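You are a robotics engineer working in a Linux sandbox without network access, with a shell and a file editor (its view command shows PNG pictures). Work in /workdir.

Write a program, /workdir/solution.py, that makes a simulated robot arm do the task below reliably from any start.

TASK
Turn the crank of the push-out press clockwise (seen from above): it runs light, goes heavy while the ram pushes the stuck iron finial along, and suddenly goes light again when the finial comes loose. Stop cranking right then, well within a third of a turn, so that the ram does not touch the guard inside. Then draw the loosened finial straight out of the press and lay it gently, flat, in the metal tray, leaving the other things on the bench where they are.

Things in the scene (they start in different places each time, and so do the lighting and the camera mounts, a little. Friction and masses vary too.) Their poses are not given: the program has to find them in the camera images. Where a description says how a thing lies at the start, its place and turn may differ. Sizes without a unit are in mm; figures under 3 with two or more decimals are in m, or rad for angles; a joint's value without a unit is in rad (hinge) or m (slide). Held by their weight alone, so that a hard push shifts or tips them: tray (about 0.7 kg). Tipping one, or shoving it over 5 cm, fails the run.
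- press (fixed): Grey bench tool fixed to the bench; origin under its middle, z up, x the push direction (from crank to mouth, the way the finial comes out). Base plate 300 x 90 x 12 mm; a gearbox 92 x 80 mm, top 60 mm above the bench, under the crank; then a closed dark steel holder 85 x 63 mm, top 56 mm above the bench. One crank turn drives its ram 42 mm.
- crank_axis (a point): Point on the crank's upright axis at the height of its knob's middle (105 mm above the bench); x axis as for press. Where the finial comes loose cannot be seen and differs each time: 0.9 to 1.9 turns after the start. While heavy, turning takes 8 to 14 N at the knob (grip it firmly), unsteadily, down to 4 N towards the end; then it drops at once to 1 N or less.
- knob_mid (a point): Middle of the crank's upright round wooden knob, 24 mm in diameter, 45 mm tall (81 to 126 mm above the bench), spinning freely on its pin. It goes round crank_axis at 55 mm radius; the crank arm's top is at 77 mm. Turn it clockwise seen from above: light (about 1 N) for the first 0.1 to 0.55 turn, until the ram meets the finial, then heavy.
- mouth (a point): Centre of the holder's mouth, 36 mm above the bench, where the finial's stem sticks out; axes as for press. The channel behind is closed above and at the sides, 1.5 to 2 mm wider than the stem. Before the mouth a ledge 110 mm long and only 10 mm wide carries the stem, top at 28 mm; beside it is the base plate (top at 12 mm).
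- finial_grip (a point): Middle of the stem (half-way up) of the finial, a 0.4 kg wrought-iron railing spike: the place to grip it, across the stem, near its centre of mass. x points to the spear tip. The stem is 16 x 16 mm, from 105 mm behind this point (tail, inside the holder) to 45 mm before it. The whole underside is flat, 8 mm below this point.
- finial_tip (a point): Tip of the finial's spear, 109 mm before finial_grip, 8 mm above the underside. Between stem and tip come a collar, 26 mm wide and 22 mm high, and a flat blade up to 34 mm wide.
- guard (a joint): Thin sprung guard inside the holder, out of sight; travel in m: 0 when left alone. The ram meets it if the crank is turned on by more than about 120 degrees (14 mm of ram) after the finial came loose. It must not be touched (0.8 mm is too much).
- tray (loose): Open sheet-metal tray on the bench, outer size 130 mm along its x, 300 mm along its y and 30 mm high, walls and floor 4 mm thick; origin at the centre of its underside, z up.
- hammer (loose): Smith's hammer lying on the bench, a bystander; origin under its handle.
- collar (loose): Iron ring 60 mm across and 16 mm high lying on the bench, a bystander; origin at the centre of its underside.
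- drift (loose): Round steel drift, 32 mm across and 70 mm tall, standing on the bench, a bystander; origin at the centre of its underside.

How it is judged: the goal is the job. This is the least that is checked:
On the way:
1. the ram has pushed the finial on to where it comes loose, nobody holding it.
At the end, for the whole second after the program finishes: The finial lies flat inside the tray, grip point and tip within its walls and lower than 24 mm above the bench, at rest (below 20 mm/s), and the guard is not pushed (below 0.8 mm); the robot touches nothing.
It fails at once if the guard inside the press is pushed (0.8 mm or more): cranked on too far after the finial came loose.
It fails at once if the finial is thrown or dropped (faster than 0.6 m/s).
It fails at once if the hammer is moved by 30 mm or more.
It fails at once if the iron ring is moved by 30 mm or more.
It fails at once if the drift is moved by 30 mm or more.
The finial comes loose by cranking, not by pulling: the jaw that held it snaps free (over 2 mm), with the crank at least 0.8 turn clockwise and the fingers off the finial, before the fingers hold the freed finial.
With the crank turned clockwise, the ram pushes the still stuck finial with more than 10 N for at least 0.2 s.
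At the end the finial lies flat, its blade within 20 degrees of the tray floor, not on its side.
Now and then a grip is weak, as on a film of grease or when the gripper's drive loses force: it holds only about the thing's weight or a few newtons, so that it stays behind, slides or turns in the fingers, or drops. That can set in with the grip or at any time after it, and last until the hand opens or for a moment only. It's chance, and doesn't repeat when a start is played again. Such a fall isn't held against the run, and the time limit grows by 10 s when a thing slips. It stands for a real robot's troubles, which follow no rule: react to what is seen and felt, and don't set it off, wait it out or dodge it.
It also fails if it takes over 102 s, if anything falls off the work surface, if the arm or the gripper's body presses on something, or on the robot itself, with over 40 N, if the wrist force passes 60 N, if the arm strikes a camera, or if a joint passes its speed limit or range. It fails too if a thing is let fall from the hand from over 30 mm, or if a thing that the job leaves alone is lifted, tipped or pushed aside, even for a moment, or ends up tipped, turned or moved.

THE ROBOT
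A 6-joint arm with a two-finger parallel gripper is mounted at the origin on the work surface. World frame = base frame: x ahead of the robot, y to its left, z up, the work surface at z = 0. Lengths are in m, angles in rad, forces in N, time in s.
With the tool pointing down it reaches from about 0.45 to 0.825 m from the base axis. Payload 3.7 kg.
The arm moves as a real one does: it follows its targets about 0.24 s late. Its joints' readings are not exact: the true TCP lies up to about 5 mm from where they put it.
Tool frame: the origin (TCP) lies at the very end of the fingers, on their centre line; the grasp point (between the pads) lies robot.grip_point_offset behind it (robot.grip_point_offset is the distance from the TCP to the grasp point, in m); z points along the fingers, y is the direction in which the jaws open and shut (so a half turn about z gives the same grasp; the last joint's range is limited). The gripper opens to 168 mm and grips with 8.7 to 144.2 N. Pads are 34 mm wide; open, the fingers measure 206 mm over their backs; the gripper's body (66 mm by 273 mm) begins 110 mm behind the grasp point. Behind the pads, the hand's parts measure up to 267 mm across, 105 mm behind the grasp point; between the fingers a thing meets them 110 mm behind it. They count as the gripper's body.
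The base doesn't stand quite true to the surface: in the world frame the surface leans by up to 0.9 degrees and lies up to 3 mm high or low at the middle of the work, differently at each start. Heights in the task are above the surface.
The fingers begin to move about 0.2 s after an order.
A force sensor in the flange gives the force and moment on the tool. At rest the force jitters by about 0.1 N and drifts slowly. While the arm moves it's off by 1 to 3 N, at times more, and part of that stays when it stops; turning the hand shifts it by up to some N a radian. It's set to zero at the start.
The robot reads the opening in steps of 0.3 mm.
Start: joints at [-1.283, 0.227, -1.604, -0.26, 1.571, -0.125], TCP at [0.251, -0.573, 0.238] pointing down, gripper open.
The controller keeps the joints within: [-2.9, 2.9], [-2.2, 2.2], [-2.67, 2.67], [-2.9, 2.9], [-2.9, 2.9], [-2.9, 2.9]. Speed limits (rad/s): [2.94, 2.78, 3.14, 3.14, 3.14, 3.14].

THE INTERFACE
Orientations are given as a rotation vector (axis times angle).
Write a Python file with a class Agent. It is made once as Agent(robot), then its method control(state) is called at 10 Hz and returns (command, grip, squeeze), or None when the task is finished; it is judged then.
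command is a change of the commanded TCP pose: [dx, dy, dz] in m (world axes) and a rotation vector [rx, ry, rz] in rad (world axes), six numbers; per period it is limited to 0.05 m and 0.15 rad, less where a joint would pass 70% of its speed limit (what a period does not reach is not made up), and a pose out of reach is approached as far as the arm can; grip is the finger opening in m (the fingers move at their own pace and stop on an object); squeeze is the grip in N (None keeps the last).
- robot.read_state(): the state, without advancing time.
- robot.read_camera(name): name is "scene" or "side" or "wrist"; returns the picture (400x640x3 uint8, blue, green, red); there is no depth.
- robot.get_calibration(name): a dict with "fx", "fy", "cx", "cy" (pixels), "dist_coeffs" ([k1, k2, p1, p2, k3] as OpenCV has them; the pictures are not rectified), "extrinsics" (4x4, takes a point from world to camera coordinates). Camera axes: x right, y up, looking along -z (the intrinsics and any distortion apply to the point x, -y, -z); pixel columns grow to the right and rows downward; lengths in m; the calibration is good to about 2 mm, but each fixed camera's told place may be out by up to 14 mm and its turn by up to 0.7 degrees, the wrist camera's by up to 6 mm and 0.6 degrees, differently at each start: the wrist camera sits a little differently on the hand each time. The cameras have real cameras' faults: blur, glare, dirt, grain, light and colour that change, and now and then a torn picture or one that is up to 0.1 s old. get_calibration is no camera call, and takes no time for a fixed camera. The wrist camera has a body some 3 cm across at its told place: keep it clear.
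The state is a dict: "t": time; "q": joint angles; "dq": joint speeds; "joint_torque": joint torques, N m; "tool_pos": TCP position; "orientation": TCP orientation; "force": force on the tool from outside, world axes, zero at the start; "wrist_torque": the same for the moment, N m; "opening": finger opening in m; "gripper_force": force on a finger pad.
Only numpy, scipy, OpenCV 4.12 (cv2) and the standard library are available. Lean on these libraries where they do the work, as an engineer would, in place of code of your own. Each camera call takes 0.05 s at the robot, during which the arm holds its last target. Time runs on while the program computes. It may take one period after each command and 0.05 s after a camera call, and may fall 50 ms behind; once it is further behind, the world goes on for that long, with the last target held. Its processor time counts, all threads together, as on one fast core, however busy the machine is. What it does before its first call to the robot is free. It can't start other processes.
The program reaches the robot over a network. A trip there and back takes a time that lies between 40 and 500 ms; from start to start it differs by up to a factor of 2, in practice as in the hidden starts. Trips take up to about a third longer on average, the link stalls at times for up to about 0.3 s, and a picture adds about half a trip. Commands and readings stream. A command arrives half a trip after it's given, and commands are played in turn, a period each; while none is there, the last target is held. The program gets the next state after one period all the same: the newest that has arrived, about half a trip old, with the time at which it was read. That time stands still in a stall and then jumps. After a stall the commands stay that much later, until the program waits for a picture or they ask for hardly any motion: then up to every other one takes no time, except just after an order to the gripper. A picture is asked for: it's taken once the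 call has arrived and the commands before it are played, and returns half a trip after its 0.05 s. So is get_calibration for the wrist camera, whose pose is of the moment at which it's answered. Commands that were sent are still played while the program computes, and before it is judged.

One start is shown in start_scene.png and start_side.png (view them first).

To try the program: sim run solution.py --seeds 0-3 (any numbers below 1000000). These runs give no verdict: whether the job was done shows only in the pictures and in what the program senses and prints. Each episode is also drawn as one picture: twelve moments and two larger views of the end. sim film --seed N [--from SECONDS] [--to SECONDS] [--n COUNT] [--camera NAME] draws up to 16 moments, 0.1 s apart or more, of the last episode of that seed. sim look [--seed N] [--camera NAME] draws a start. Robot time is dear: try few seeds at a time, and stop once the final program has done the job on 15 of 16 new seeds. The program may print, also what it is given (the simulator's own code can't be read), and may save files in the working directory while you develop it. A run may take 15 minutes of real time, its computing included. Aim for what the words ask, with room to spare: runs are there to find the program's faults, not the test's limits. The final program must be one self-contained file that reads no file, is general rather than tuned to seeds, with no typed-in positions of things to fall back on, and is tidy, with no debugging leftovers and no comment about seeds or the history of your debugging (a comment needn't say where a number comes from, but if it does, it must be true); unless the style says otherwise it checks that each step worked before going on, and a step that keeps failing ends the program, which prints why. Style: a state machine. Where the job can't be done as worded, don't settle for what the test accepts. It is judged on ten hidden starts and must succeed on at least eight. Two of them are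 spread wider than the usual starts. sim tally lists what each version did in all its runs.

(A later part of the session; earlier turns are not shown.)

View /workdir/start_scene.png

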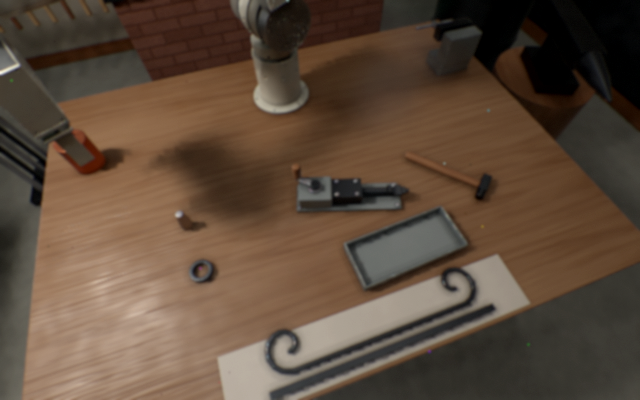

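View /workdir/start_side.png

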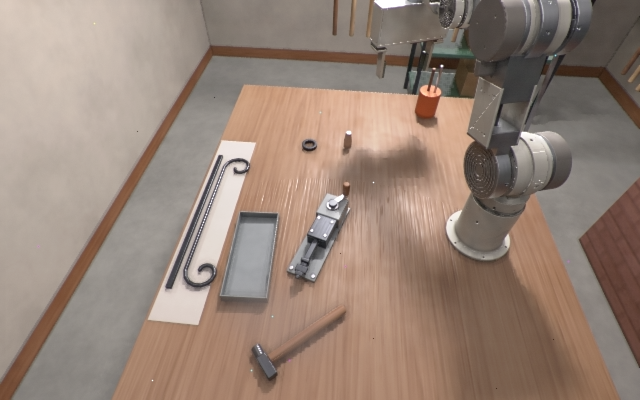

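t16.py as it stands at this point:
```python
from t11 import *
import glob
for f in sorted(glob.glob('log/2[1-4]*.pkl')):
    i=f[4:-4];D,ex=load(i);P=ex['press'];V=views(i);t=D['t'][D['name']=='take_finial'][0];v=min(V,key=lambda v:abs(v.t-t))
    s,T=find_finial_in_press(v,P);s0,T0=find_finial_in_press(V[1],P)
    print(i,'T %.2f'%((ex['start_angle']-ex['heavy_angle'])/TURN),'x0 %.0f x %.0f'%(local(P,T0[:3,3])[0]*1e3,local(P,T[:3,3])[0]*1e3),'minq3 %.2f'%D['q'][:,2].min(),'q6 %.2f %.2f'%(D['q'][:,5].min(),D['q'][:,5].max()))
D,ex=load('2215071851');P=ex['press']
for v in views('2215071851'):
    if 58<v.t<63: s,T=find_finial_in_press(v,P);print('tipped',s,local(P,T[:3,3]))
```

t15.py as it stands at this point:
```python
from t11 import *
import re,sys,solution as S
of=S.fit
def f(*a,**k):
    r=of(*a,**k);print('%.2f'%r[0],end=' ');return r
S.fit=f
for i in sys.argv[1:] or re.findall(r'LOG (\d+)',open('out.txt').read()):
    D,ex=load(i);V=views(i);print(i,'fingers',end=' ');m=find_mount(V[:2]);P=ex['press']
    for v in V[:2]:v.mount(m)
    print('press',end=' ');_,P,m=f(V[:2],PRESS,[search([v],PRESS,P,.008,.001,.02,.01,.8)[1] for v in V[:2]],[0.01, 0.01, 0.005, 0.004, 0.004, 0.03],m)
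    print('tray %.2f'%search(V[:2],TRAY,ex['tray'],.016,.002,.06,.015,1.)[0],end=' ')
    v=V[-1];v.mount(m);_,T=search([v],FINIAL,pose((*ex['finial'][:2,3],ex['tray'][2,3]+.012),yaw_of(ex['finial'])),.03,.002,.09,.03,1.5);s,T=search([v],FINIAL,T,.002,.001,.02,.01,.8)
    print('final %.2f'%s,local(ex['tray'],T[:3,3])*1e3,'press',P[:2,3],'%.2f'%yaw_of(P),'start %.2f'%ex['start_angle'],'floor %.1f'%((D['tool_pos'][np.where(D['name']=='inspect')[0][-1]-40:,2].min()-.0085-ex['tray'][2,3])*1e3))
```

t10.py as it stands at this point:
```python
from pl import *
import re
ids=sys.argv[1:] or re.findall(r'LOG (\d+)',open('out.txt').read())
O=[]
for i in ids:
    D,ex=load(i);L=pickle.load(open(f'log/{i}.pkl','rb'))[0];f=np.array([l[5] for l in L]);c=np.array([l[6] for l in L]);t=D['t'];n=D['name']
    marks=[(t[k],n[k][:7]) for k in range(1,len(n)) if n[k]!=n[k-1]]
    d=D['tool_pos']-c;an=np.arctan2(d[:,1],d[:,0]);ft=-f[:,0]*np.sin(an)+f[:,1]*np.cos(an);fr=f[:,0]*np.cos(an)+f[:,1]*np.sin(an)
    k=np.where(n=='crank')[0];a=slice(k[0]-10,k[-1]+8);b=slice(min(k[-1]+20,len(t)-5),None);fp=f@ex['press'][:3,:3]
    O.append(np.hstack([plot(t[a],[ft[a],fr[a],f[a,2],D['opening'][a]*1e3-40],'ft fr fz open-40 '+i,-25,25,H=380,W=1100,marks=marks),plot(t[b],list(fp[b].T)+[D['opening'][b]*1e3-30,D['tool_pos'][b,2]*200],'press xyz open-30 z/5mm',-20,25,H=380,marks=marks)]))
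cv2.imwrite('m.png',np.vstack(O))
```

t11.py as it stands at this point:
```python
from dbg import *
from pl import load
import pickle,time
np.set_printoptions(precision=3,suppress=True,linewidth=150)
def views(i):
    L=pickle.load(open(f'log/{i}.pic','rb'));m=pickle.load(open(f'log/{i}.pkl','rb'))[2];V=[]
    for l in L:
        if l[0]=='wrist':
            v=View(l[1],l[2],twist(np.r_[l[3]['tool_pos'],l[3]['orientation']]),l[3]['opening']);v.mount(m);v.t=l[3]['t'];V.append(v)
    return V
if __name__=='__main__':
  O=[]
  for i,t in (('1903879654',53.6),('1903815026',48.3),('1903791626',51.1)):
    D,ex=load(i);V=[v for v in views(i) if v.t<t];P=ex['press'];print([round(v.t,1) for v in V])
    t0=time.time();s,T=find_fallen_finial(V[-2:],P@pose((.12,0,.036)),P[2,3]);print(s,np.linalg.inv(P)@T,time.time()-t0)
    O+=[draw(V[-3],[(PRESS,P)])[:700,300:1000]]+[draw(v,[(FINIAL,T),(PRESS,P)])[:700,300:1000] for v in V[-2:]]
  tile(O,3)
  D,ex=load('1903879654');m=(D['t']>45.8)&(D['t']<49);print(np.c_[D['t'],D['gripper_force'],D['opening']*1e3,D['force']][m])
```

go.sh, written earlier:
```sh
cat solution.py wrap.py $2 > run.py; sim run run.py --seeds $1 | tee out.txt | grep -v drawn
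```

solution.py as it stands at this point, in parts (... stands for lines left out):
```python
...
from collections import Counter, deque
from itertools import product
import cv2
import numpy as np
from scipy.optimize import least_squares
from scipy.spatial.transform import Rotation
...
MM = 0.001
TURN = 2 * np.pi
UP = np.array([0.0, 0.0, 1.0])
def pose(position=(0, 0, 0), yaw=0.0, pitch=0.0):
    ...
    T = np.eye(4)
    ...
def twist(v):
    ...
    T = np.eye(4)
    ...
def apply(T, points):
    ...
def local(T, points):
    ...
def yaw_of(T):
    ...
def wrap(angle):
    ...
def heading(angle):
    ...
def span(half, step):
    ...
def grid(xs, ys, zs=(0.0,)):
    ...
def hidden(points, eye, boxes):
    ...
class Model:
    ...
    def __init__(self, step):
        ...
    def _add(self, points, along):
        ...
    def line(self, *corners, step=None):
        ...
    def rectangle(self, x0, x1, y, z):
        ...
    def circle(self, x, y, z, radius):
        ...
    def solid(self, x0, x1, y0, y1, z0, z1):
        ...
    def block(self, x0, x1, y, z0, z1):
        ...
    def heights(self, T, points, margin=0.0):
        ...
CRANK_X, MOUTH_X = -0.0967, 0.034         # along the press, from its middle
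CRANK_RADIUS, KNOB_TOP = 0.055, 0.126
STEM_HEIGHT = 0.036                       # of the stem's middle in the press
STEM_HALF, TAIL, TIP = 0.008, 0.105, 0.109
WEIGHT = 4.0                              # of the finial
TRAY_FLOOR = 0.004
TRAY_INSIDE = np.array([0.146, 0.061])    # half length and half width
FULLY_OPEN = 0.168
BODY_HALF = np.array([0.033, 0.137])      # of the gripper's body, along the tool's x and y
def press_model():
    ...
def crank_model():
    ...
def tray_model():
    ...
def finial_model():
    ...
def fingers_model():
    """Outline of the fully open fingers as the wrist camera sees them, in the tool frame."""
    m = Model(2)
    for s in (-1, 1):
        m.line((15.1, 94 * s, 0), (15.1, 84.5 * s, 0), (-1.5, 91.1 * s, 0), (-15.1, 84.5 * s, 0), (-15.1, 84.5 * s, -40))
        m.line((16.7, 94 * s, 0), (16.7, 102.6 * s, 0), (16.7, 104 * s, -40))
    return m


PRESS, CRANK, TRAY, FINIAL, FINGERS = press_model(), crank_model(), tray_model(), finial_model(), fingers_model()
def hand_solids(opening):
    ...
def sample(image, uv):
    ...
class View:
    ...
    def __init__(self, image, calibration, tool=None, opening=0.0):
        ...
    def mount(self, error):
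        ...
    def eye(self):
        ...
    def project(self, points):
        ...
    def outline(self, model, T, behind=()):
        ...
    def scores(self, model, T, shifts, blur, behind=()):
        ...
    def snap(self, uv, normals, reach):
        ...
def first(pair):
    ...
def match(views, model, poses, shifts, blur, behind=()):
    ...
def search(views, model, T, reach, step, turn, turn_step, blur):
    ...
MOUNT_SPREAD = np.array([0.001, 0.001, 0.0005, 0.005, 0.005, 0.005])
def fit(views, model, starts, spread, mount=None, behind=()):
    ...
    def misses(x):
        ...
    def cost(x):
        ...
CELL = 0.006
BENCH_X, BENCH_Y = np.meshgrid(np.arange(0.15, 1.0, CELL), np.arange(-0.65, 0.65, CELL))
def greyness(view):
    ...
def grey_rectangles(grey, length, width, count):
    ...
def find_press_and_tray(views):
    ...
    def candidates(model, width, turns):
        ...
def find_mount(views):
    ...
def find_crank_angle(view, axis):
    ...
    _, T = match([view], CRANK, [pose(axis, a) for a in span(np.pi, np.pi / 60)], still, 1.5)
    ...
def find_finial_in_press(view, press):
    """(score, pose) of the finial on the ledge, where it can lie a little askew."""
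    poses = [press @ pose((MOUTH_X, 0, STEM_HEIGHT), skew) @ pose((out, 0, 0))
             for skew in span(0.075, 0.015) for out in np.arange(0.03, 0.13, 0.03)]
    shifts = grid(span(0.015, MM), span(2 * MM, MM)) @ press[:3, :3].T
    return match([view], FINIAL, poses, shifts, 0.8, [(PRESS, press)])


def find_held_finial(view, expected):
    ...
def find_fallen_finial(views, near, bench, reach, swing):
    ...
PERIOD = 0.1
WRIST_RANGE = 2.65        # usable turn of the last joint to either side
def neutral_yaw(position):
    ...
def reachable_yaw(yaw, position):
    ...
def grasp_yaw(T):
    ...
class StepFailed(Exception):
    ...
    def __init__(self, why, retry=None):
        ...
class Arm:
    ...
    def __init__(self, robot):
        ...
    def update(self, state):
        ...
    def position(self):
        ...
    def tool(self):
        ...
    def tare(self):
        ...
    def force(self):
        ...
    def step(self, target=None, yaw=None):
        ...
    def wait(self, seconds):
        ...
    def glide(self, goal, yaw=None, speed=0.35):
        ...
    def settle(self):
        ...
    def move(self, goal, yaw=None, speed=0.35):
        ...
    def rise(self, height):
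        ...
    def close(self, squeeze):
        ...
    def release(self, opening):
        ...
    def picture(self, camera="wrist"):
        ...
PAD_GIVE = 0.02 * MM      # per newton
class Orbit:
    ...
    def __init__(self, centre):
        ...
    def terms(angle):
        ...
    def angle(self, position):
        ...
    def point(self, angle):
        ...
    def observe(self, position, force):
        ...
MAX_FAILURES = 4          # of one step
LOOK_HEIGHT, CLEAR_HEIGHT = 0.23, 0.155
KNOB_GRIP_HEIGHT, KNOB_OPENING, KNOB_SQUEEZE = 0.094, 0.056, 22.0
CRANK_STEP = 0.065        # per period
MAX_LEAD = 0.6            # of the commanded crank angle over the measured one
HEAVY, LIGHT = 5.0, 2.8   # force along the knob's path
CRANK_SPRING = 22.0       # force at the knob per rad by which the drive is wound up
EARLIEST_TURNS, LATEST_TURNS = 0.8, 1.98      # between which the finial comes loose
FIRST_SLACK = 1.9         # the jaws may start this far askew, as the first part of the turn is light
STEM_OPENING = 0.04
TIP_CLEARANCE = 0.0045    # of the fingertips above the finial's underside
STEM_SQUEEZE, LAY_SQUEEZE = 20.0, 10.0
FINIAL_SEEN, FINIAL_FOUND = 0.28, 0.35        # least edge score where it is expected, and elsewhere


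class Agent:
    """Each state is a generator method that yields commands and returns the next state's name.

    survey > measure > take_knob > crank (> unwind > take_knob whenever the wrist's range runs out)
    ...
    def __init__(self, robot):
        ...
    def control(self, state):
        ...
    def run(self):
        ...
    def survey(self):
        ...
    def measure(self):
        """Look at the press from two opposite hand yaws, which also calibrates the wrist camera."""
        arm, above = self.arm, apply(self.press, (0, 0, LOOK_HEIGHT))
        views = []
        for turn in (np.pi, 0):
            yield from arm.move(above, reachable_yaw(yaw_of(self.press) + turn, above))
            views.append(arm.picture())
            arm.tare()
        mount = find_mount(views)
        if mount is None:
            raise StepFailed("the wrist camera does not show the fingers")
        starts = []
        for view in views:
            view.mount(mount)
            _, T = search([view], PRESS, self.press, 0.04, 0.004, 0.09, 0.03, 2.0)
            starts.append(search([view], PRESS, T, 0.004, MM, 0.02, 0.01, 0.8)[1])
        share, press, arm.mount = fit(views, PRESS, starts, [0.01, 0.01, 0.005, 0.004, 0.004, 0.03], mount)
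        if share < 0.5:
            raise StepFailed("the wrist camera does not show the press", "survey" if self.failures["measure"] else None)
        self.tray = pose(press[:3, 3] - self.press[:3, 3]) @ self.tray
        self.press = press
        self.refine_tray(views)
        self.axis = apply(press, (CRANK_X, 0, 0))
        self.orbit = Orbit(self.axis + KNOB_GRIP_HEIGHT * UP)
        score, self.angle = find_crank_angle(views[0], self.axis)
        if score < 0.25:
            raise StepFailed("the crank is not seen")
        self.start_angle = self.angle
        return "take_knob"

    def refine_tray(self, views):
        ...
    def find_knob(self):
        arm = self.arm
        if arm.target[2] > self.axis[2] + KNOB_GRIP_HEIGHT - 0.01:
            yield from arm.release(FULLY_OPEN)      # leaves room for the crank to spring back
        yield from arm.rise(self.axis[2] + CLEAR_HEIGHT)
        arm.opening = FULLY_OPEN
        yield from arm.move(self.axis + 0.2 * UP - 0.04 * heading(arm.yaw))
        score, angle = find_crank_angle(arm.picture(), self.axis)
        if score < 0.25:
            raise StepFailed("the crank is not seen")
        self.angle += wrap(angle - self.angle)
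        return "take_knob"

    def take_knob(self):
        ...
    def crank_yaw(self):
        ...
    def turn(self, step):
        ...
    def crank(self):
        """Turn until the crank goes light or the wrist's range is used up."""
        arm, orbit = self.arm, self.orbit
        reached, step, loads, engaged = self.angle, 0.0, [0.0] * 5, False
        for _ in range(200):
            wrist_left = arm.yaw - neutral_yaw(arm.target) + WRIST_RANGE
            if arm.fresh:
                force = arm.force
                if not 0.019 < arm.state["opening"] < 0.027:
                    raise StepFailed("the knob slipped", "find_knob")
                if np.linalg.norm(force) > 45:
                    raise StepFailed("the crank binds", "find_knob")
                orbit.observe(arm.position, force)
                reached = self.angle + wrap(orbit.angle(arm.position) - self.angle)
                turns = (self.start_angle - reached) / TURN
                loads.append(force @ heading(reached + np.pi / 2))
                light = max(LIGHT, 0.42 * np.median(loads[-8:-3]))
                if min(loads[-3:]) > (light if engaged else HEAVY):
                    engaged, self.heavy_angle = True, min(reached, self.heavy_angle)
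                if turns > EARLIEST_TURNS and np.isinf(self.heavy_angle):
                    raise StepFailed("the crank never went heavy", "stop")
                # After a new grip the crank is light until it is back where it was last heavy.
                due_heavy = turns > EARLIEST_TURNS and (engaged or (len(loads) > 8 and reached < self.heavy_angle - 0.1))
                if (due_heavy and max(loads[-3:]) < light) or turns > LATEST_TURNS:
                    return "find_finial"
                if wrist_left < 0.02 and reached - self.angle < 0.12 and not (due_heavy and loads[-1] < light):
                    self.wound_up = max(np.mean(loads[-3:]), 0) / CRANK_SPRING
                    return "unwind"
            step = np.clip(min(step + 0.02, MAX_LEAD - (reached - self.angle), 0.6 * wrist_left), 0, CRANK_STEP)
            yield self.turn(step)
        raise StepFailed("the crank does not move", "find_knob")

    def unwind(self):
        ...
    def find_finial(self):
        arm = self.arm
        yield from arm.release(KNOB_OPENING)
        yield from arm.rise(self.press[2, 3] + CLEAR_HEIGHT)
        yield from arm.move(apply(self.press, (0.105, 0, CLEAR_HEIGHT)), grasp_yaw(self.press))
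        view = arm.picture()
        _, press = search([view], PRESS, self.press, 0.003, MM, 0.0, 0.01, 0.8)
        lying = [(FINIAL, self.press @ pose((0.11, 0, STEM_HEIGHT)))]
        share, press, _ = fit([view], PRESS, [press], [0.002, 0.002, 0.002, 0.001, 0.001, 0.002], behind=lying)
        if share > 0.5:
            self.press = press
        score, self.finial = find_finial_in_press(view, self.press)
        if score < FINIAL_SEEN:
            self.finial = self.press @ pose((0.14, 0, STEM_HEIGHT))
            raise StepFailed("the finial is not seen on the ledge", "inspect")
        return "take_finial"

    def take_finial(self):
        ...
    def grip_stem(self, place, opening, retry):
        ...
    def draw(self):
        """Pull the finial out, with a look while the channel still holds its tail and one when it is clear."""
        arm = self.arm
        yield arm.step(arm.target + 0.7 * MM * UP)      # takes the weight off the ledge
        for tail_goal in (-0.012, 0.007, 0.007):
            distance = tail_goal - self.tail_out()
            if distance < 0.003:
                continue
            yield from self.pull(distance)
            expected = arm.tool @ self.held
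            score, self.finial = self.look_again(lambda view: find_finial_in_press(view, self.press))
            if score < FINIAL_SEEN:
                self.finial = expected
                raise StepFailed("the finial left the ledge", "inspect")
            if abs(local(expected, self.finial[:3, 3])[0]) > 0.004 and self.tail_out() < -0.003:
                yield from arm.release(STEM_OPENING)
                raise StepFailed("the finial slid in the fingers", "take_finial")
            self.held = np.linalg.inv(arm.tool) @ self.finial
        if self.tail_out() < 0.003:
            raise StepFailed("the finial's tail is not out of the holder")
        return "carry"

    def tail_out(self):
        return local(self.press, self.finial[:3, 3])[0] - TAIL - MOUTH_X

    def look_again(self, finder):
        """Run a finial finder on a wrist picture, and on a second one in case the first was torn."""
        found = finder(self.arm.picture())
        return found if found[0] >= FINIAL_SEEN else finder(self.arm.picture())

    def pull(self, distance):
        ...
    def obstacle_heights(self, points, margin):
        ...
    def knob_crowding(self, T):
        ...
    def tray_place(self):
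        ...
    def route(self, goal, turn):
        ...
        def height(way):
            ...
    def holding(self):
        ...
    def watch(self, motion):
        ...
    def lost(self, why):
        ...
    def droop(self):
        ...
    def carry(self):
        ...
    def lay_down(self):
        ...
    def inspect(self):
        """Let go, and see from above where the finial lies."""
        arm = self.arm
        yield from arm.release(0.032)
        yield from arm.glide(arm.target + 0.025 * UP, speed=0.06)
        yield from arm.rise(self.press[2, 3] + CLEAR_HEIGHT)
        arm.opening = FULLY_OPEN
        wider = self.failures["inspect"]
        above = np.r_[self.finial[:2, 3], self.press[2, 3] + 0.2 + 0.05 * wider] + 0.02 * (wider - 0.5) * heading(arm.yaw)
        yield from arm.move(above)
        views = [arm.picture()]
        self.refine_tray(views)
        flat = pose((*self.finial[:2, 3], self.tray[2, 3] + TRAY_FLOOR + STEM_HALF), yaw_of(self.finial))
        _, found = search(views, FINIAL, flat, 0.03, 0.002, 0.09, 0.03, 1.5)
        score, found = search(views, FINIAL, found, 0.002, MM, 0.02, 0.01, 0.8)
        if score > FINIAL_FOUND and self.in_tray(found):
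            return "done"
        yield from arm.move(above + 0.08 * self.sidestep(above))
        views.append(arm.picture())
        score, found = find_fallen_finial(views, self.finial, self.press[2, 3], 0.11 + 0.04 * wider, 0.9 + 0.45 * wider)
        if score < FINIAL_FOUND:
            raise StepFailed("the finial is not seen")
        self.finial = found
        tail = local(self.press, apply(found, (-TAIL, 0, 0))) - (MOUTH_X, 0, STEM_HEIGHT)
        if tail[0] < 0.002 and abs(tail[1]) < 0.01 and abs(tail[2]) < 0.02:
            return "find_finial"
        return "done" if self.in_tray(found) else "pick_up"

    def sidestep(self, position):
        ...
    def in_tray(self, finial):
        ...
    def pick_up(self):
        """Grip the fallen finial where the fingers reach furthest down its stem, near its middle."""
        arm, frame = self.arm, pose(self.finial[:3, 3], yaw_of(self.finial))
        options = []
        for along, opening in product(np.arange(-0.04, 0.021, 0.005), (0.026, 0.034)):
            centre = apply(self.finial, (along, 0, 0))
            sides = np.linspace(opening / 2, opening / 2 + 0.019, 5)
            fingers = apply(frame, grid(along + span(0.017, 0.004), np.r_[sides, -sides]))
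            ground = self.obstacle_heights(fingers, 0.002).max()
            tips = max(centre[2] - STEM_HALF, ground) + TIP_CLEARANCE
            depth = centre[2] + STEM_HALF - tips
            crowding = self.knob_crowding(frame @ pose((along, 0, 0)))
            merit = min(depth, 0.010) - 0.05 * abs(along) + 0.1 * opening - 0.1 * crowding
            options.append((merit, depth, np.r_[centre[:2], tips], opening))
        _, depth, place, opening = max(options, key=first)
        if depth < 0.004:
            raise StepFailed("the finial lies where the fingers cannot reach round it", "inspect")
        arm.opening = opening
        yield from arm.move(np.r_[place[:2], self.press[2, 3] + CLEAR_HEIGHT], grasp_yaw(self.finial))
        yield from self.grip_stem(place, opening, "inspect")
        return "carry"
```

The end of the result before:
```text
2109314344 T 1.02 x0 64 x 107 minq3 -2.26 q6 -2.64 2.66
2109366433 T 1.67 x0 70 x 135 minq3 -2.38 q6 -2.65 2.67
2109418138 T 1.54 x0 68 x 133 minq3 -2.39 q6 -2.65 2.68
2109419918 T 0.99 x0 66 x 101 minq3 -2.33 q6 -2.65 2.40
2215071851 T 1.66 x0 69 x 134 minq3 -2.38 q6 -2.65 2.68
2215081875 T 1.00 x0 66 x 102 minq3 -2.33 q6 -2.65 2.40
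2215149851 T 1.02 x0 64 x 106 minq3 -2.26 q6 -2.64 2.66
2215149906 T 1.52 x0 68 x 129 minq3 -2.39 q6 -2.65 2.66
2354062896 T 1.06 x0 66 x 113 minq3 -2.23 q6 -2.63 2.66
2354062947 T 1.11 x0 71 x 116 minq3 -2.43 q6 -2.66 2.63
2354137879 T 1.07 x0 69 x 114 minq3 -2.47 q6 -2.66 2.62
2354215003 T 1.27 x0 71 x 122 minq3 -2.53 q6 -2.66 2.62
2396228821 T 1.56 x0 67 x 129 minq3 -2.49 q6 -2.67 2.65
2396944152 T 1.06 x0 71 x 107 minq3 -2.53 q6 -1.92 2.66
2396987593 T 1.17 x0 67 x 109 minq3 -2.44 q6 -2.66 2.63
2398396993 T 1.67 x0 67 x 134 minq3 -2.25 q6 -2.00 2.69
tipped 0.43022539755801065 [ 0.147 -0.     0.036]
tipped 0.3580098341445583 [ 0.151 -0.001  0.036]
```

```bash
cd /workdir; python3 - <<'E'
exec(open('ed.py').read())
between('    """(score, pose) of the finial on the ledge','    shifts = grid(span(0.015','''    """(score, pose) of the finial on the ledge, where it can lie a little askew or be tipped over the end."""
    skews = span(0.075, 0.015)
    poses = [press @ pose((MOUTH_X, 0, STEM_HEIGHT), skew) @ pose((out, 0, 0))
             for skew in skews for out in np.arange(0.03, 0.13, 0.03)]
    poses += [press @ pose((0.148, 0, 0.038), skew, pitch=0.29) for skew in skews]
''')
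rep("""        return "take_finial"

""","""        return "pick_up" if self.droop() > 0.015 else "take_finial"

""")
rep("""        yield from self.grip_stem(place, opening, "inspect")
        return "carry"
""","""        yield from self.grip_stem(place, opening, "inspect")
        tail = self.tail_from_mouth()
        if -0.01 < tail[0] < 0.005 and abs(tail[1]) < 0.035 and self.finial[:3, 0] @ self.press[:3, 0] > 0.9:
            yield arm.step(arm.target + MM * UP)
            yield from self.pull(0.008 - tail[0])
            self.finial = arm.tool @ self.held
        return "carry"
""")
rep("""    def tail_out(self):
        return local(self.press, self.finial[:3, 3])[0] - TAIL - MOUTH_X
""","""    def tail_from_mouth(self):
        return local(self.press, apply(self.finial, (-TAIL, 0, 0))) - (MOUTH_X, 0, STEM_HEIGHT)
""")
s=s.replace("self.tail_out()","self.tail_from_mouth()[0]")
rep("""        tail = local(self.press, apply(found, (-TAIL, 0, 0))) - (MOUTH_X, 0, STEM_HEIGHT)
        if tail[0] < 0.002 and""","""        tail = self.tail_from_mouth()
        if tail[0] < -0.004 and""")
s=s.replace("if score < 0.25:","if score < CRANK_SEEN:")
rep("FINIAL_SEEN, FINIAL_FOUND = 0.28, 0.35        # least edge score where it is expected, and elsewhere","CRANK_SEEN = 0.3          # least edge score\nFINIAL_SEEN, FINIAL_FOUND = 0.28, 0.35        # the same where the finial is expected, and elsewhere")
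rep("""        m.line((15.1, 94 * s, 0), (15.1, 84.5 * s, 0), (-1.5, 91.1 * s, 0), (-15.1, 84.5 * s, 0), (-15.1, 84.5 * s, -40))
        m.line((16.7, 94 * s, 0), (16.7, 102.6 * s, 0), (16.7, 104 * s, -40))
""","""        pad = (15.1, 94, 0), (15.1, 84.5, 0), (-1.5, 91.1, 0), (-15.1, 84.5, 0), (-15.1, 84.5, -40)
        back = (16.7, 94, 0), (16.7, 102.6, 0), (16.7, 104, -40)
        for corners in (pad, back):
            m.line(*[(x, y * s, z) for x, y, z in corners])
""")
rep("""                due_heavy = turns > EARLIEST_TURNS and (engaged or (len(loads) > 8 and reached < self.heavy_angle - 0.1))
""","""                wound_again = len(loads) > 8 and reached < self.heavy_angle - 0.1
                due_heavy = turns > EARLIEST_TURNS and (engaged or wound_again)
""")
rep("""        above = np.r_[self.finial[:2, 3], self.press[2, 3] + 0.2 + 0.05 * wider] + 0.02 * (wider - 0.5) * heading(arm.yaw)
""","""        above = np.r_[self.finial[:2, 3], self.press[2, 3] + 0.2 + 0.05 * wider]
        above += 0.02 * (wider - 0.5) * heading(arm.yaw)
""")
rep('''"""Grip the fallen finial where''','''"""Grip a tipped or fallen finial where''')
save()
E
awk 'length>120{print FNR}' solution.py; python3 t16.py | tail -20 | cut -c1-60; sed -i "s/^        if s.name=='lay_down' and not hasattr.*$//" wrap.py; sh go.sh 200-207 | grep -v printed; python3 t15.py; cp out.txt outA.txt
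```

```text
2109314344 T 1.02 x0 64 x 107 minq3 -2.26 q6 -2.64 2.66
2109366433 T 1.67 x0 70 x 135 minq3 -2.38 q6 -2.65 2.67
2109418138 T 1.54 x0 68 x 133 minq3 -2.39 q6 -2.65 2.68
2109419918 T 0.99 x0 66 x 101 minq3 -2.33 q6 -2.65 2.40
2215071851 T 1.66 x0 69 x 134 minq3 -2.38 q6 -2.65 2.68
2215081875 T 1.00 x0 66 x 102 minq3 -2.33 q6 -2.65 2.40
2215149851 T 1.02 x0 64 x 106 minq3 -2.26 q6 -2.64 2.66
2215149906 T 1.52 x0 68 x 129 minq3 -2.39 q6 -2.65 2.66
2354062896 T 1.06 x0 66 x 113 minq3 -2.23 q6 -2.63 2.66
2354062947 T 1.11 x0 71 x 116 minq3 -2.43 q6 -2.66 2.63
2354137879 T 1.07 x0 69 x 114 minq3 -2.47 q6 -2.66 2.62
2354215003 T 1.27 x0 71 x 122 minq3 -2.53 q6 -2.66 2.62
2396228821 T 1.56 x0 67 x 129 minq3 -2.49 q6 -2.67 2.65
2396944152 T 1.06 x0 71 x 107 minq3 -2.53 q6 -1.92 2.66
2396987593 T 1.17 x0 67 x 109 minq3 -2.44 q6 -2.66 2.63
2398396993 T 1.67 x0 67 x 134 minq3 -2.25 q6 -2.00 2.69
tipped 0.5782822809161984 [ 0.147 -0.     0.038]
tipped 0.4939539318881762 [0.148 0.    0.038]
seed 200: ran (63.88 s, 0.97 s of it while the program computed)
  peaks (forces smoothed over 0.04 s; joint_speed as a share of its limit): {'wrist_N': 29.3, 'joint_speed': 0.43}
    <press_and_tray 0.81 1.11> [0.0 survey] LOG 2571005171
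    [0.9 measure] <mount [ 1.2 -2.2  4.2]> <crank_angle 0.61> [7.6 take_knob] [11.7 crank] [18.9 unwind] [20.5 take_knob] [24.8 crank] [31.1 unwind] [32.6 take_knob] [36.9 crank] [40.5 find_finial] {turns 1.36 over 35 deg, orbit [-1.4 -0.1 -0.8]} <finial_in_press 0.53> [45.0 take_finial] [48.5 draw] <finial_in_press 0.42> <finial_in_press 0.39> [51.8 carry] <held_finial 0.67> [56.8 lay_down] [59.2 inspect] The finial lies in the tray.
    [62.0 done] 
seed 201: ran (67.27 s, 0.98 s of it while the program computed)
  peaks (forces smoothed over 0.04 s; joint_speed as a share of its limit): {'wrist_N': 28.34, 'joint_speed': 0.43}
    <press_and_tray 0.76 1.07> [0.0 survey] LOG 2571049207
    [0.8 measure] <mount [-1.2 -1.6  4.3]> <crank_angle 0.63> [7.2 take_knob] [11.1 crank] [21.9 unwind] [23.5 take_knob] [27.5 crank] [33.5 unwind] [34.9 take_knob] [39.0 crank] [41.0 find_finial] {turns 1.60 over 29 deg, orbit [ 0.7 -0.6  1.1]} <finial_in_press 0.69> [44.9 take_finial] [48.5 draw] <finial_in_press 0.61> draw failed: the finial slid in the fingers
    [50.7 take_finial] [53.5 draw] <finial_in_press 0.64> [54.9 carry] <held_finial 0.70> [58.4 lay_down] [62.6 inspect] The finial lies in the tray.
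    [65.5 done] 
seed 202: ran (75.68 s, 0.92 s of it while the program computed)
  peaks (forces smoothed over 0.04 s; joint_speed as a share of its limit): {'wrist_N': 25.68, 'joint_speed': 0.43}
    <press_and_tray 0.70 1.04> [0.0 survey] LOG 2571051589
    [0.9 measure] <mount [-4.6 -2.6  3.9]> <crank_angle 0.53> [7.8 take_knob] [12.0 crank] [18.8 unwind] [20.4 take_knob] [24.6 crank] [30.9 unwind] [32.4 take_knob] [36.7 crank] [42.7 unwind] [44.1 take_knob] [48.3 crank] [50.5 find_finial] {turns 1.72 over 28 deg, orbit [0.7 0.1 0.1]} <finial_in_press 0.56> [54.3 take_finial] [57.8 draw] <finial_in_press 0.65> [59.4 carry] <held_finial 0.74> [63.0 lay_down] [70.8 inspect] The finial lies in the tray.
    [73.9 done] 
seed 203: ran (65.05 s, 0.9 s of it while the program computed)
  peaks (forces smoothed over 0.04 s; joint_speed as a share of its limit): {'wrist_N': 27.24, 'joint_speed': 0.51}
    <press_and_tray 0.58 0.88> [0.0 survey] LOG 2571108118
    [0.9 measure] <mount [-1.5  0.1  8.1]> <crank_angle 0.71> [7.6 take_knob] [11.7 crank] [22.3 unwind] [23.8 take_knob] [28.1 crank] [34.2 unwind] [35.7 take_knob] [39.9 crank] [42.2 find_finial] {turns 1.59 over 34 deg, orbit [ 0.1  0.2 -0.4]} <finial_in_press 0.61> [46.1 take_finial] [49.6 draw] <finial_in_press 0.62> [51.1 carry] <held_finial 0.71> [55.1 lay_down] [60.3 inspect] The finial lies in the tray.
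    [63.2 done] 
seed 204: ran (59.38 s, 0.85 s of it while the program computed)
  peaks (forces smoothed over 0.04 s; joint_speed as a share of its limit): {'wrist_N': 28.28, 'joint_speed': 0.47}
    <press_and_tray 0.76 1.01> [0.0 survey] LOG 2617064402
    [0.9 measure] <mount [-1.3 -2.   4.2]> <crank_angle 0.65> [7.5 take_knob] [11.6 crank] [21.8 unwind] [23.4 take_knob] [27.6 crank] [33.7 find_finial] {turns 1.44 over 16 deg, orbit [-0.4  0.3 -0.8]} <finial_in_press 0.59> [39.1 take_finial] [42.6 draw] <finial_in_press 0.44> [44.2 carry] <held_finial 0.65> [48.0 lay_down] [54.7 inspect] The finial lies in the tray.
    [57.6 done] 
seed 205: ran (66.8 s, 0.93 s of it while the program computed)
  peaks (forces smoothed over 0.04 s; joint_speed as a share of its limit): {'wrist_N': 37.06, 'joint_speed': 0.48}
    <press_and_tray 0.72 1.01> [0.0 survey] LOG 2618312124
    [0.8 measure] <mount [ 4.3 -3.1 -0.2]> <crank_angle 0.69> [7.5 take_knob] [11.7 crank] [22.9 unwind] [24.7 take_knob] [28.9 crank] [35.1 unwind] [36.6 take_knob] [40.8 crank] [43.7 find_finial] {turns 1.71 over 30 deg, orbit [ 0.7 -0.3  1.4]} <finial_in_press 0.59> [47.6 take_finial] [51.1 draw] <finial_in_press 0.63> [52.3 carry] <held_finial 0.73> [55.8 lay_down] [61.9 inspect] The finial lies in the tray.
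    [65.0 done] 
seed 206: ran (69.61 s, 0.86 s of it while the program computed)
  peaks (forces smoothed over 0.04 s; joint_speed as a share of its limit): {'wrist_N': 29.05, 'joint_speed': 0.43}
    <press_and_tray 0.73 1.11> [0.0 survey] LOG 2620374716
    [0.9 measure] <mount [ 2.2 -0.7  4.2]> <crank_angle 0.75> [7.1 take_knob] [11.3 crank] [22.6 unwind] [24.1 take_knob] [28.4 crank] [34.5 unwind] [35.9 take_knob] [40.2 crank] [41.4 find_finial] {turns 1.59 over 23 deg, orbit [-1.5  0.8 -0.1]} <finial_in_press 0.62> [44.9 take_finial] [48.6 draw] <finial_in_press 0.51> draw failed: the finial slid in the fingers
    [51.0 take_finial] [53.9 draw] <finial_in_press 0.51> [55.3 carry] <held_finial 0.64> [59.2 lay_down] [64.8 inspect] The finial lies in the tray.
    [67.7 done] 
seed 207: ran (64.31 s, 0.89 s of it while the program computed)
  peaks (forces smoothed over 0.04 s; joint_speed as a share of its limit): {'wrist_N': 37.43, 'joint_speed': 0.44}
    <press_and_tray 0.67 0.95> [0.0 survey] LOG 2621737832
    [0.8 measure] <mount [ 4.5 -4.8  2.8]> <crank_angle 0.67> [7.3 take_knob] [11.2 crank] [22.3 unwind] [23.8 take_knob] [27.9 crank] [34.1 unwind] [35.6 take_knob] [39.7 crank] [42.2 find_finial] {turns 1.67 over 28 deg, orbit [1.6 0.1 1.7]} <finial_in_press 0.58> [46.0 take_finial] [49.4 draw] <finial_in_press 0.64> [50.9 carry] <held_finial 0.79> [54.6 lay_down] [59.8 inspect] The finial lies in the tray.
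    [62.6 done] 
8 run
2571005171 fingers 0.90 0.97 press 0.79 tray 0.66 final 0.36 [-1.438 -7.338 12.   ] press [0.487 0.009] 1.33 start -1.92 floor 11.7
2571049207 fingers 0.82 0.94 press 0.82 tray 0.74 final 0.56 [-4.794 -3.223 12.   ] press [ 0.519 -0.165] 1.50 start -2.88 floor 6.9
2571051589 fingers 0.92 0.92 press 0.81 tray 0.79 final 0.53 [-2.2    0.518 12.   ] press [0.464 0.052] 1.55 start -1.87 floor -3.1
2571108118 fingers 0.99 0.94 press 0.79 tray 0.70 final 0.52 [-4.376  1.004 12.   ] press [0.511 0.001] 1.35 start -2.79 floor 2.9
2617064402 fingers 0.94 0.92 press 0.70 tray 0.80 final 0.55 [-3.1   -1.713 12.   ] press [ 0.487 -0.038] 1.35 start 3.14 floor 0.0
2618312124 fingers 0.96 0.92 press 0.79 tray 0.72 final 0.58 [-4.428  1.037 12.   ] press [0.53  0.014] 1.32 start -2.37 floor 1.1
2620374716 fingers 0.96 0.95 press 0.76 tray 0.00 final 0.57 [ 0.786 -7.335 12.   ] press [ 0.498 -0.177] 1.40 start -2.65 floor 1.7
2621737832 fingers 0.80 0.89 press 0.78 tray 0.78 final 0.53 [-2.542 -3.524 12.   ] press [ 0.51  -0.045] 1.50 start -2.59 floor 4.6
```

```bash
cd /workdir; python3 t10.py 2571005171 2571049207 2621737832 2620374716; cp m.png m1.png; python3 - <<'E'
from t11 import *
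O=[]
for i in '2571005171 2571049207 2621737832 2620374716'.split():
    D,ex=load(i);V=views(i);P=ex['press']
    k=np.where(D['name']=='inspect')[0][0];print(i,'tray',ex['tray'][:3,3],'press',P[:3,3],P[:3,2],'grip',local(P,D['tool_pos'][D['name']=='draw'][0]),'held',ex['held'][:3,3],'tcp',D['tool_pos'][k],'knob in tool',local(twist(np.r_[D['tool_pos'][k],D['orientation'][k]]),ex['axis']+.055*heading(ex['angle'])+.126*UP))
    print(pickle.load(open(f'log/{i}.pkl','rb'))[2]*1e3)
    O+=[draw(V[-3],[(PRESS,P)])[:660,420:900],draw(V[-2],[(TRAY,ex['tray'])])[:660,420:900],draw(V[-1],[(TRAY,ex['tray'])])[:660,420:900]]
tile(O[:6],3)
E
```

View /workdir/m1.png

View /workdir/m.png

```text
2571005171 tray [ 0.683 -0.097  0.002] press [0.486 0.009 0.003] [-0.009 -0.     1.   ] grip [0.118 0.    0.033] held [ 0.    -0.    -0.002] tcp [ 0.689 -0.097  0.025] knob in tool [ 0.097 -0.208 -0.103]
[ 0.444 -2.625  4.229  3.28  -0.315 -0.082]
2571049207 tray [ 0.695 -0.019 -0.001] press [ 0.517 -0.165 -0.   ] [-0.004 -0.002  1.   ] grip [0.135 0.    0.033] held [ 0.    -0.    -0.002] tcp [ 0.695 -0.024  0.016] knob in tool [-0.299 -0.106 -0.109]
[-1.597 -0.768  4.309 -1.889 -0.742  0.191]
2621737832 tray [0.71  0.001 0.007] press [ 0.508 -0.044  0.008] [-0.001  0.001  1.   ] grip [ 0.131 -0.     0.033] held [-0.    -0.    -0.002] tcp [ 0.713 -0.001  0.022] knob in tool [-0.182 -0.184 -0.112]
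[ 4.727 -4.648  2.704  3.556  0.564 -0.025]
2620374716 tray [ 0.682  0.201 -0.   ] press [ 0.497 -0.177  0.   ] [-0.004  0.003  1.   ] grip [0.134 0.    0.033] held [-0.001 -0.    -0.002] tcp [0.688 0.202 0.011] knob in tool [-0.515 -0.084 -0.116]
[ 1.629 -0.82   4.161 -0.241  0.962 -0.09 ]
```

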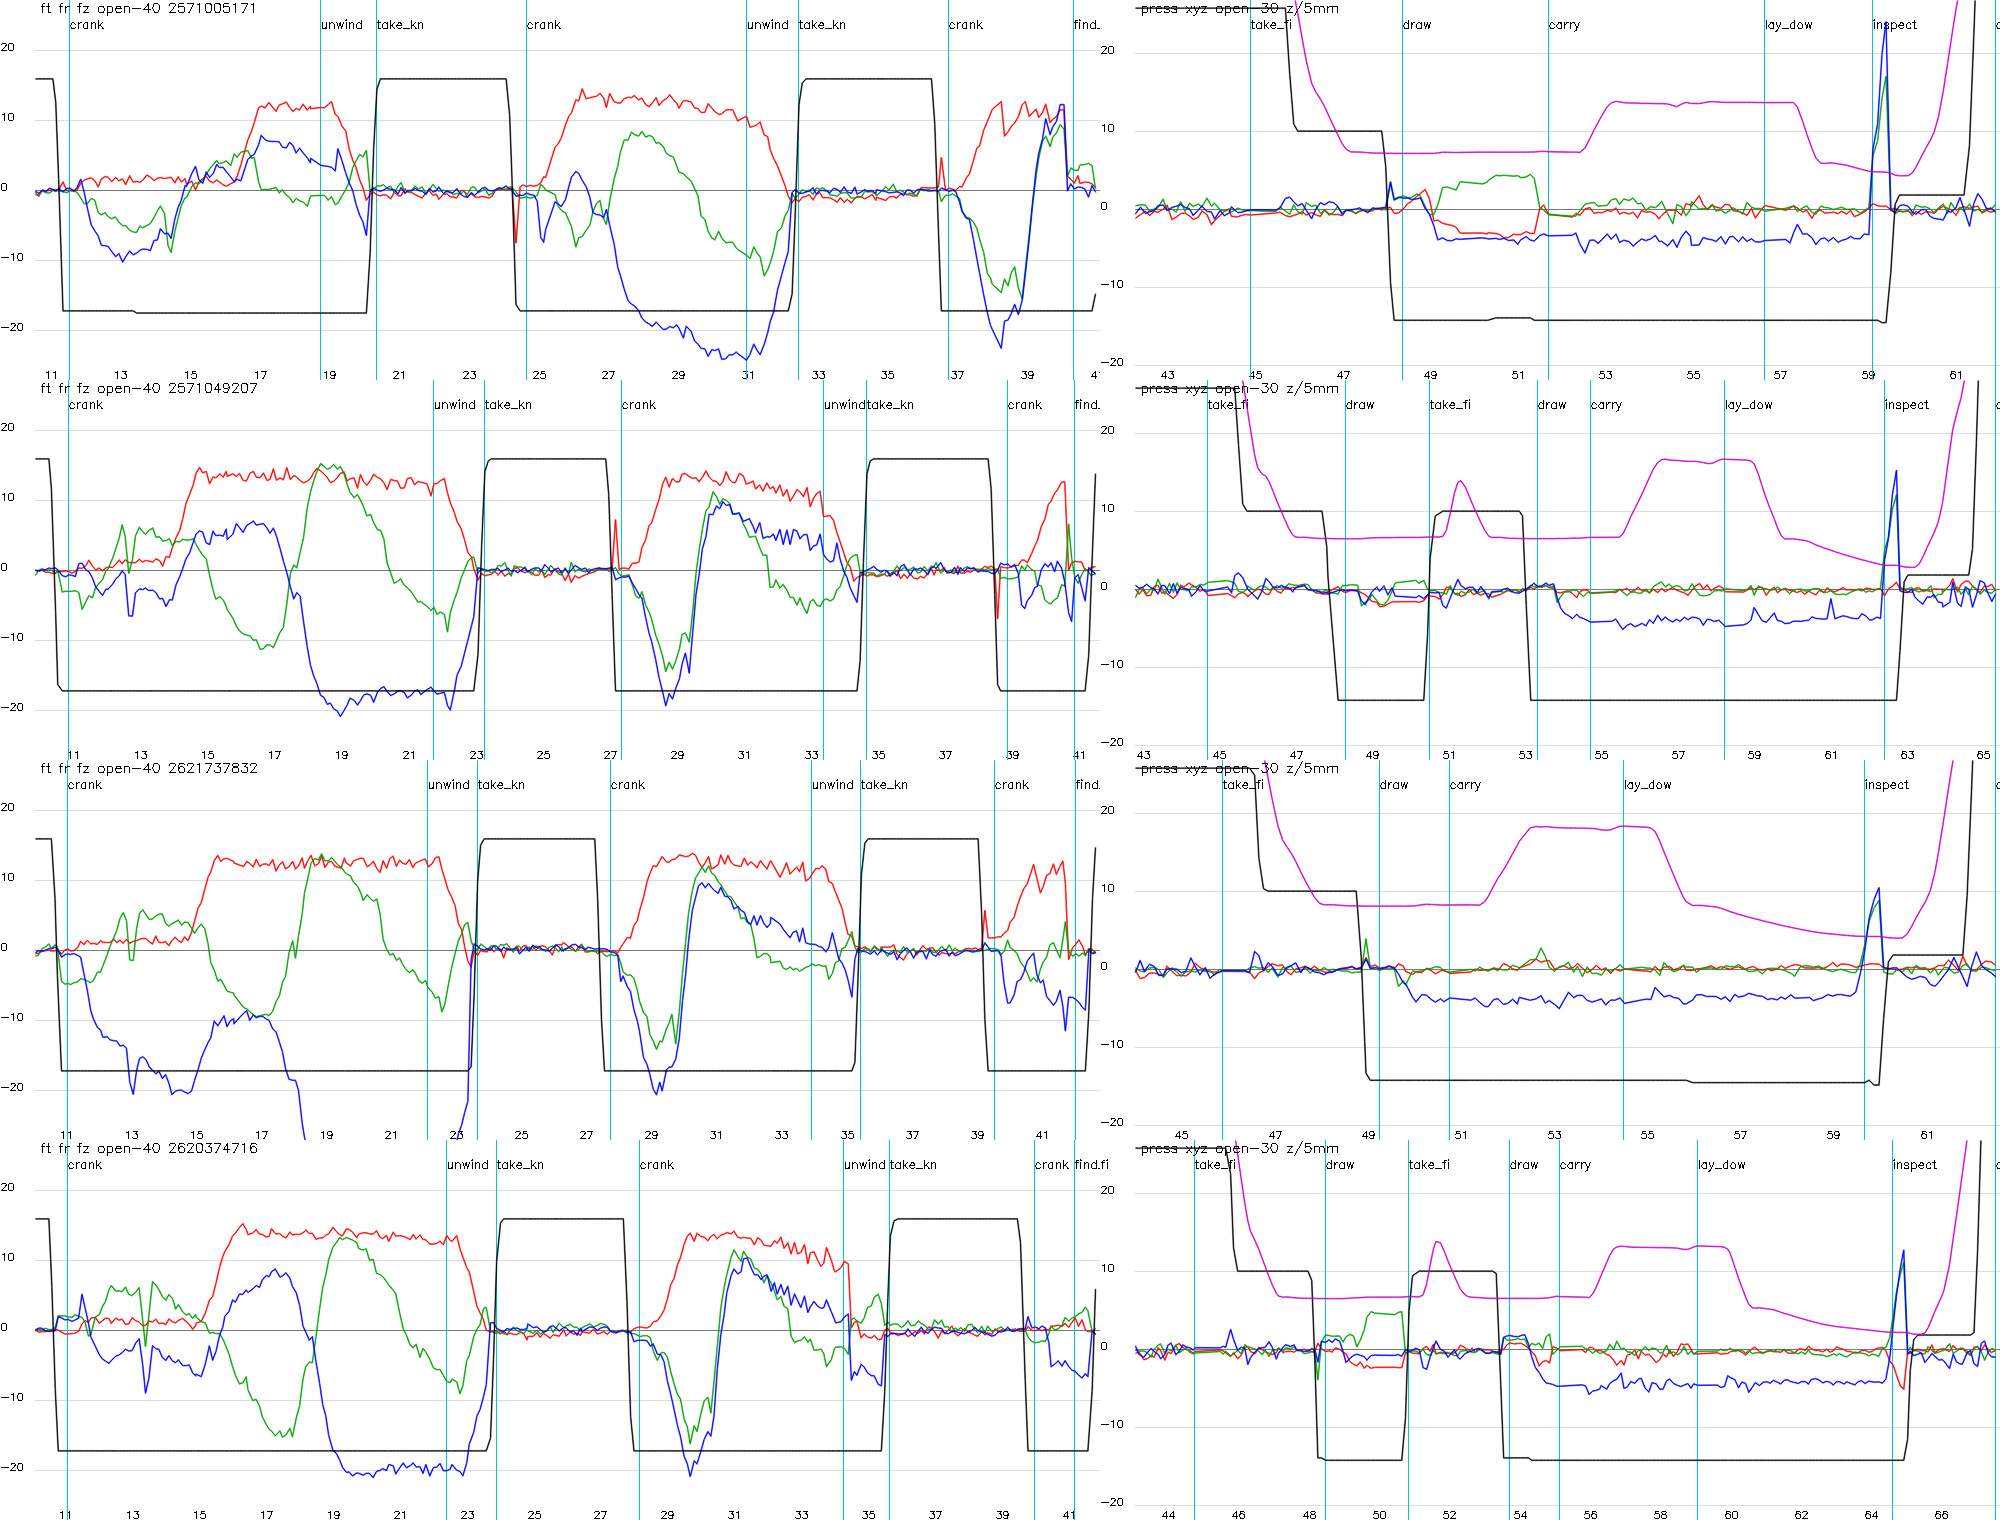

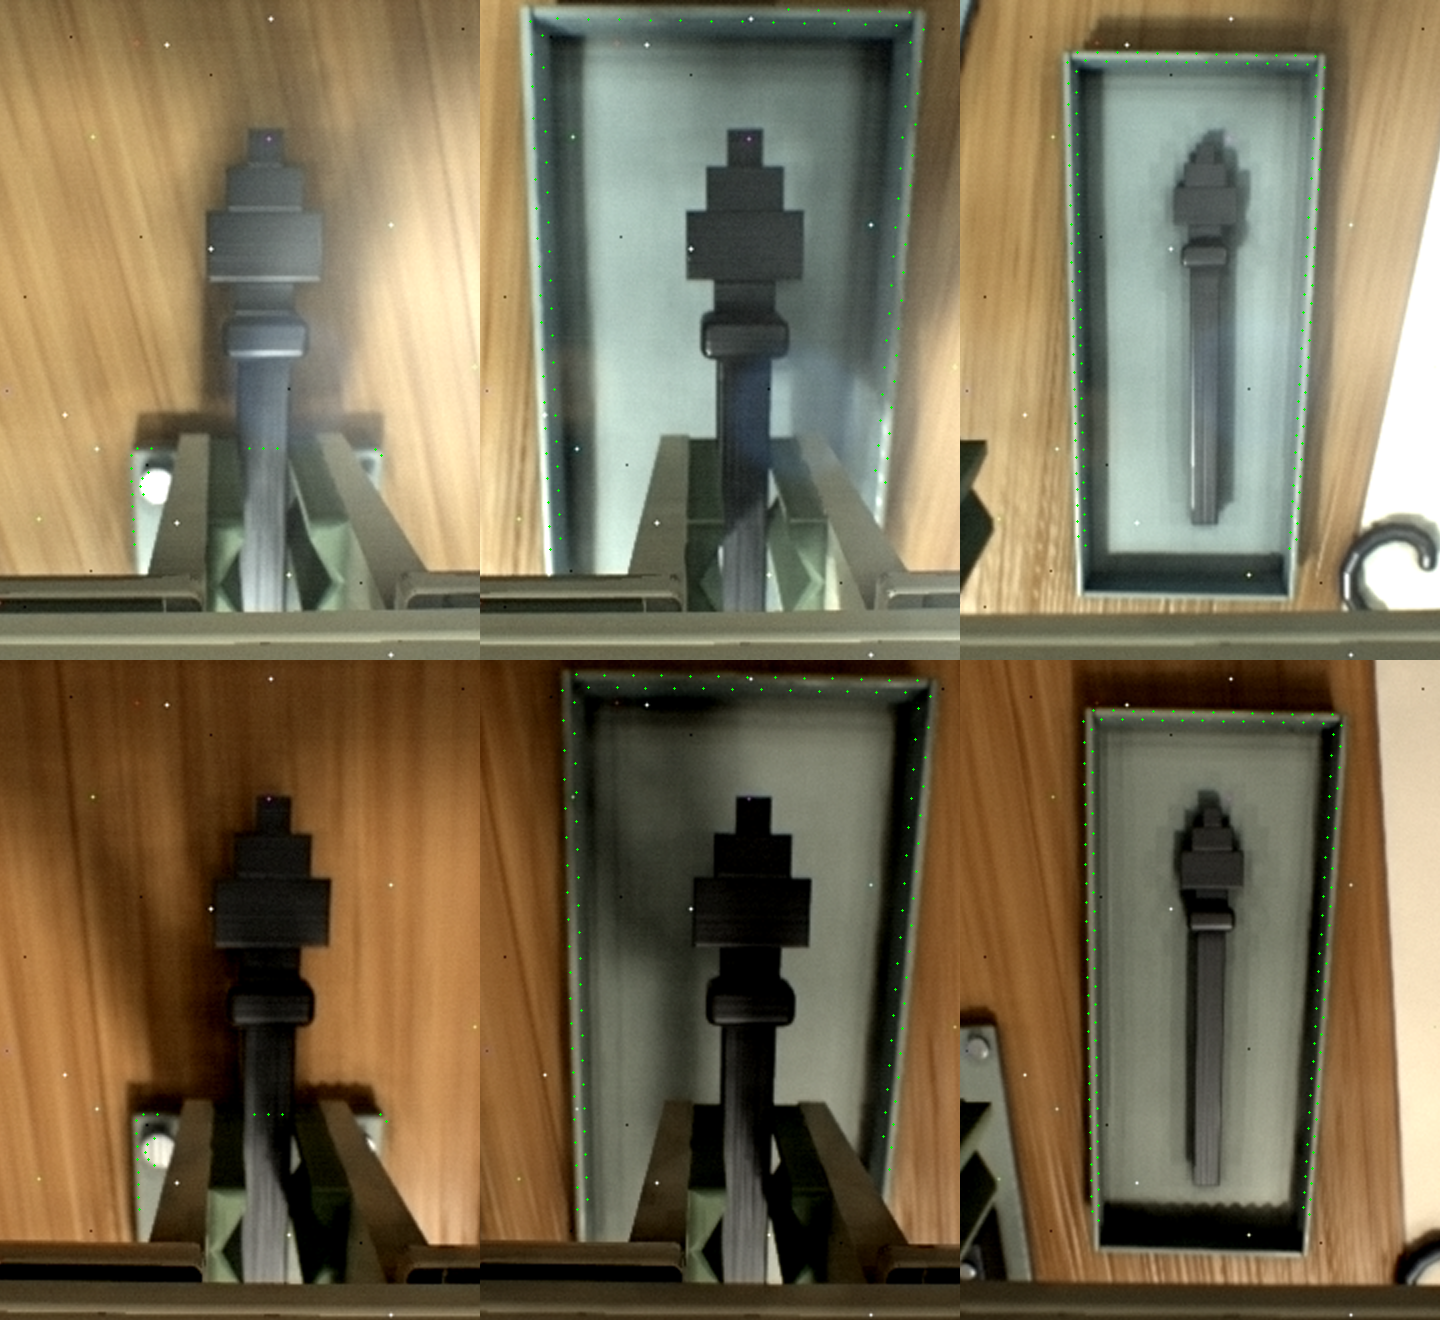

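```bash
cd /workdir; cat > t17.py <<'E'
from t11 import *
import glob
for f in sorted(glob.glob('log/2[3-6]*.pkl')):
    i=f[4:-4];D,ex=load(i);P=ex['press'];V=views(i);Tr=ex['tray'];k=np.where(D['name']=='inspect')[0][0];t=D['t'][D['name']=='lay_down'][0]
    c=D['tool_pos'][k,2]-.0045-.004-Tr[2,3]
    m=D['name']=='crank';d=D['tool_pos'][m];A=np.c_[d[:,:2],np.ones(len(d))];sl=np.linalg.lstsq(A,d[:,2],rcond=None)[0][:2]
    out=[]
    for v in (min(V,key=lambda v:abs(v.t-t)),V[-1]):
        t0=time.time();s,T=match([v],TRAY,[Tr@pose(yaw=a) for a in span(.04,.02)],grid(span(.012,.003),span(.012,.003),span(.018,.003)),1.5)
        s,T=match([v],TRAY,[T@pose(yaw=a) for a in span(.01,.01)],grid(span(.002,.001),span(.002,.001),span(.004,.001)),.7)
        sh,T2,_=fit([v],TRAY,[T],[.005,.005,.005,.004,.004,.02]);out.append('%.2f z %5.1f | %.2f z %5.1f'%(s,(T[2,3]-Tr[2,3])*1e3,sh,(T2[2,3]-Tr[2,3])*1e3))
    print(i,'contact %5.1f slope %5.1f'%(c*1e3,1e3*sl@(Tr[:2,3]-apply(P,(.12,0,0))[:2])),'ledge %4.1f'%((apply(P,(.12,0,0))[2]-Tr[2,3])*1e3),out,'%.2f'%(time.time()-t0))
E
OMP_NUM_THREADS=1 python3 t17.py
```

```text
2354062896 contact   1.4 slope   2.0 ledge -1.5 ['0.86 z  -7.0 | 0.90 z  -4.0', '0.87 z   4.0 | 0.99 z   4.7'] 0.07
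2354062947 contact  -1.2 slope  -0.7 ledge -1.1 ['0.82 z   7.0 | 0.89 z   8.4', '0.85 z  13.0 | 0.92 z  13.5'] 0.05
2354137879 contact  -0.2 slope  -0.3 ledge -0.3 ['0.76 z   2.0 | 0.80 z   1.5', '0.81 z   2.0 | 1.00 z   2.9'] 0.04
2354215003 contact   1.5 slope  -0.2 ledge -1.7 ['0.78 z  -4.0 | 0.90 z  -4.3', '0.84 z   4.0 | 0.96 z   4.5'] 0.04
2396228821 contact  -0.5 slope  -0.5 ledge -0.7 ['0.84 z   2.0 | 0.86 z   1.9', '0.71 z -22.0 | 0.81 z -21.8'] 0.05
2396944152 contact   2.2 slope   3.3 ledge -0.3 ['0.80 z   0.0 | 0.70 z  -1.5', '0.86 z  -4.0 | 0.88 z  -7.0'] 0.04
2396987593 contact   3.5 slope  -0.7 ledge  1.3 ['0.84 z   3.0 | 0.94 z   3.0', '0.82 z -13.0 | 0.81 z  -7.7'] 0.05
2398396993 contact   0.5 slope   0.2 ledge -0.4 ['0.76 z -15.0 | 0.94 z -14.8', '0.87 z   2.0 | 0.98 z   3.0'] 0.05
2571005171 contact  14.3 slope   3.8 ledge  1.3 ['0.65 z   0.0 | 0.82 z   0.7', '0.81 z   7.0 | 1.00 z   8.8'] 0.04
2571049207 contact   8.3 slope   1.5 ledge  0.9 ['0.85 z   5.0 | 0.82 z   6.4', '0.87 z   5.0 | 1.00 z   6.4'] 0.04
2571051589 contact  -1.9 slope   0.0 ledge -1.7 ['0.81 z   1.0 | 0.95 z   0.9', '0.83 z   1.0 | 0.99 z   1.5'] 0.04
2571108118 contact   4.1 slope   2.7 ledge  1.0 ['0.83 z  -3.0 | 0.88 z  -2.2', '0.81 z   4.0 | 0.98 z   6.7'] 0.04
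2617064402 contact   1.1 slope  -0.0 ledge  1.3 ['0.85 z   3.0 | 0.87 z   2.4', '0.88 z  18.0 | 0.85 z  15.6'] 0.04
2618312124 contact   2.1 slope   1.9 ledge -0.0 ['0.84 z  -5.0 | 0.85 z  -4.0', '0.85 z   4.0 | 0.98 z   5.2'] 0.04
2620374716 contact   2.9 slope   0.3 ledge  0.2 ['0.87 z   4.0 | 0.87 z   4.7', '0.87 z   5.0 | 1.00 z   5.9'] 0.04
2621737832 contact   5.8 slope  -0.8 ledge  0.4 ['0.74 z   7.0 | 0.93 z   8.1', '0.84 z  -1.0 | 0.98 z   0.2'] 0.04
```

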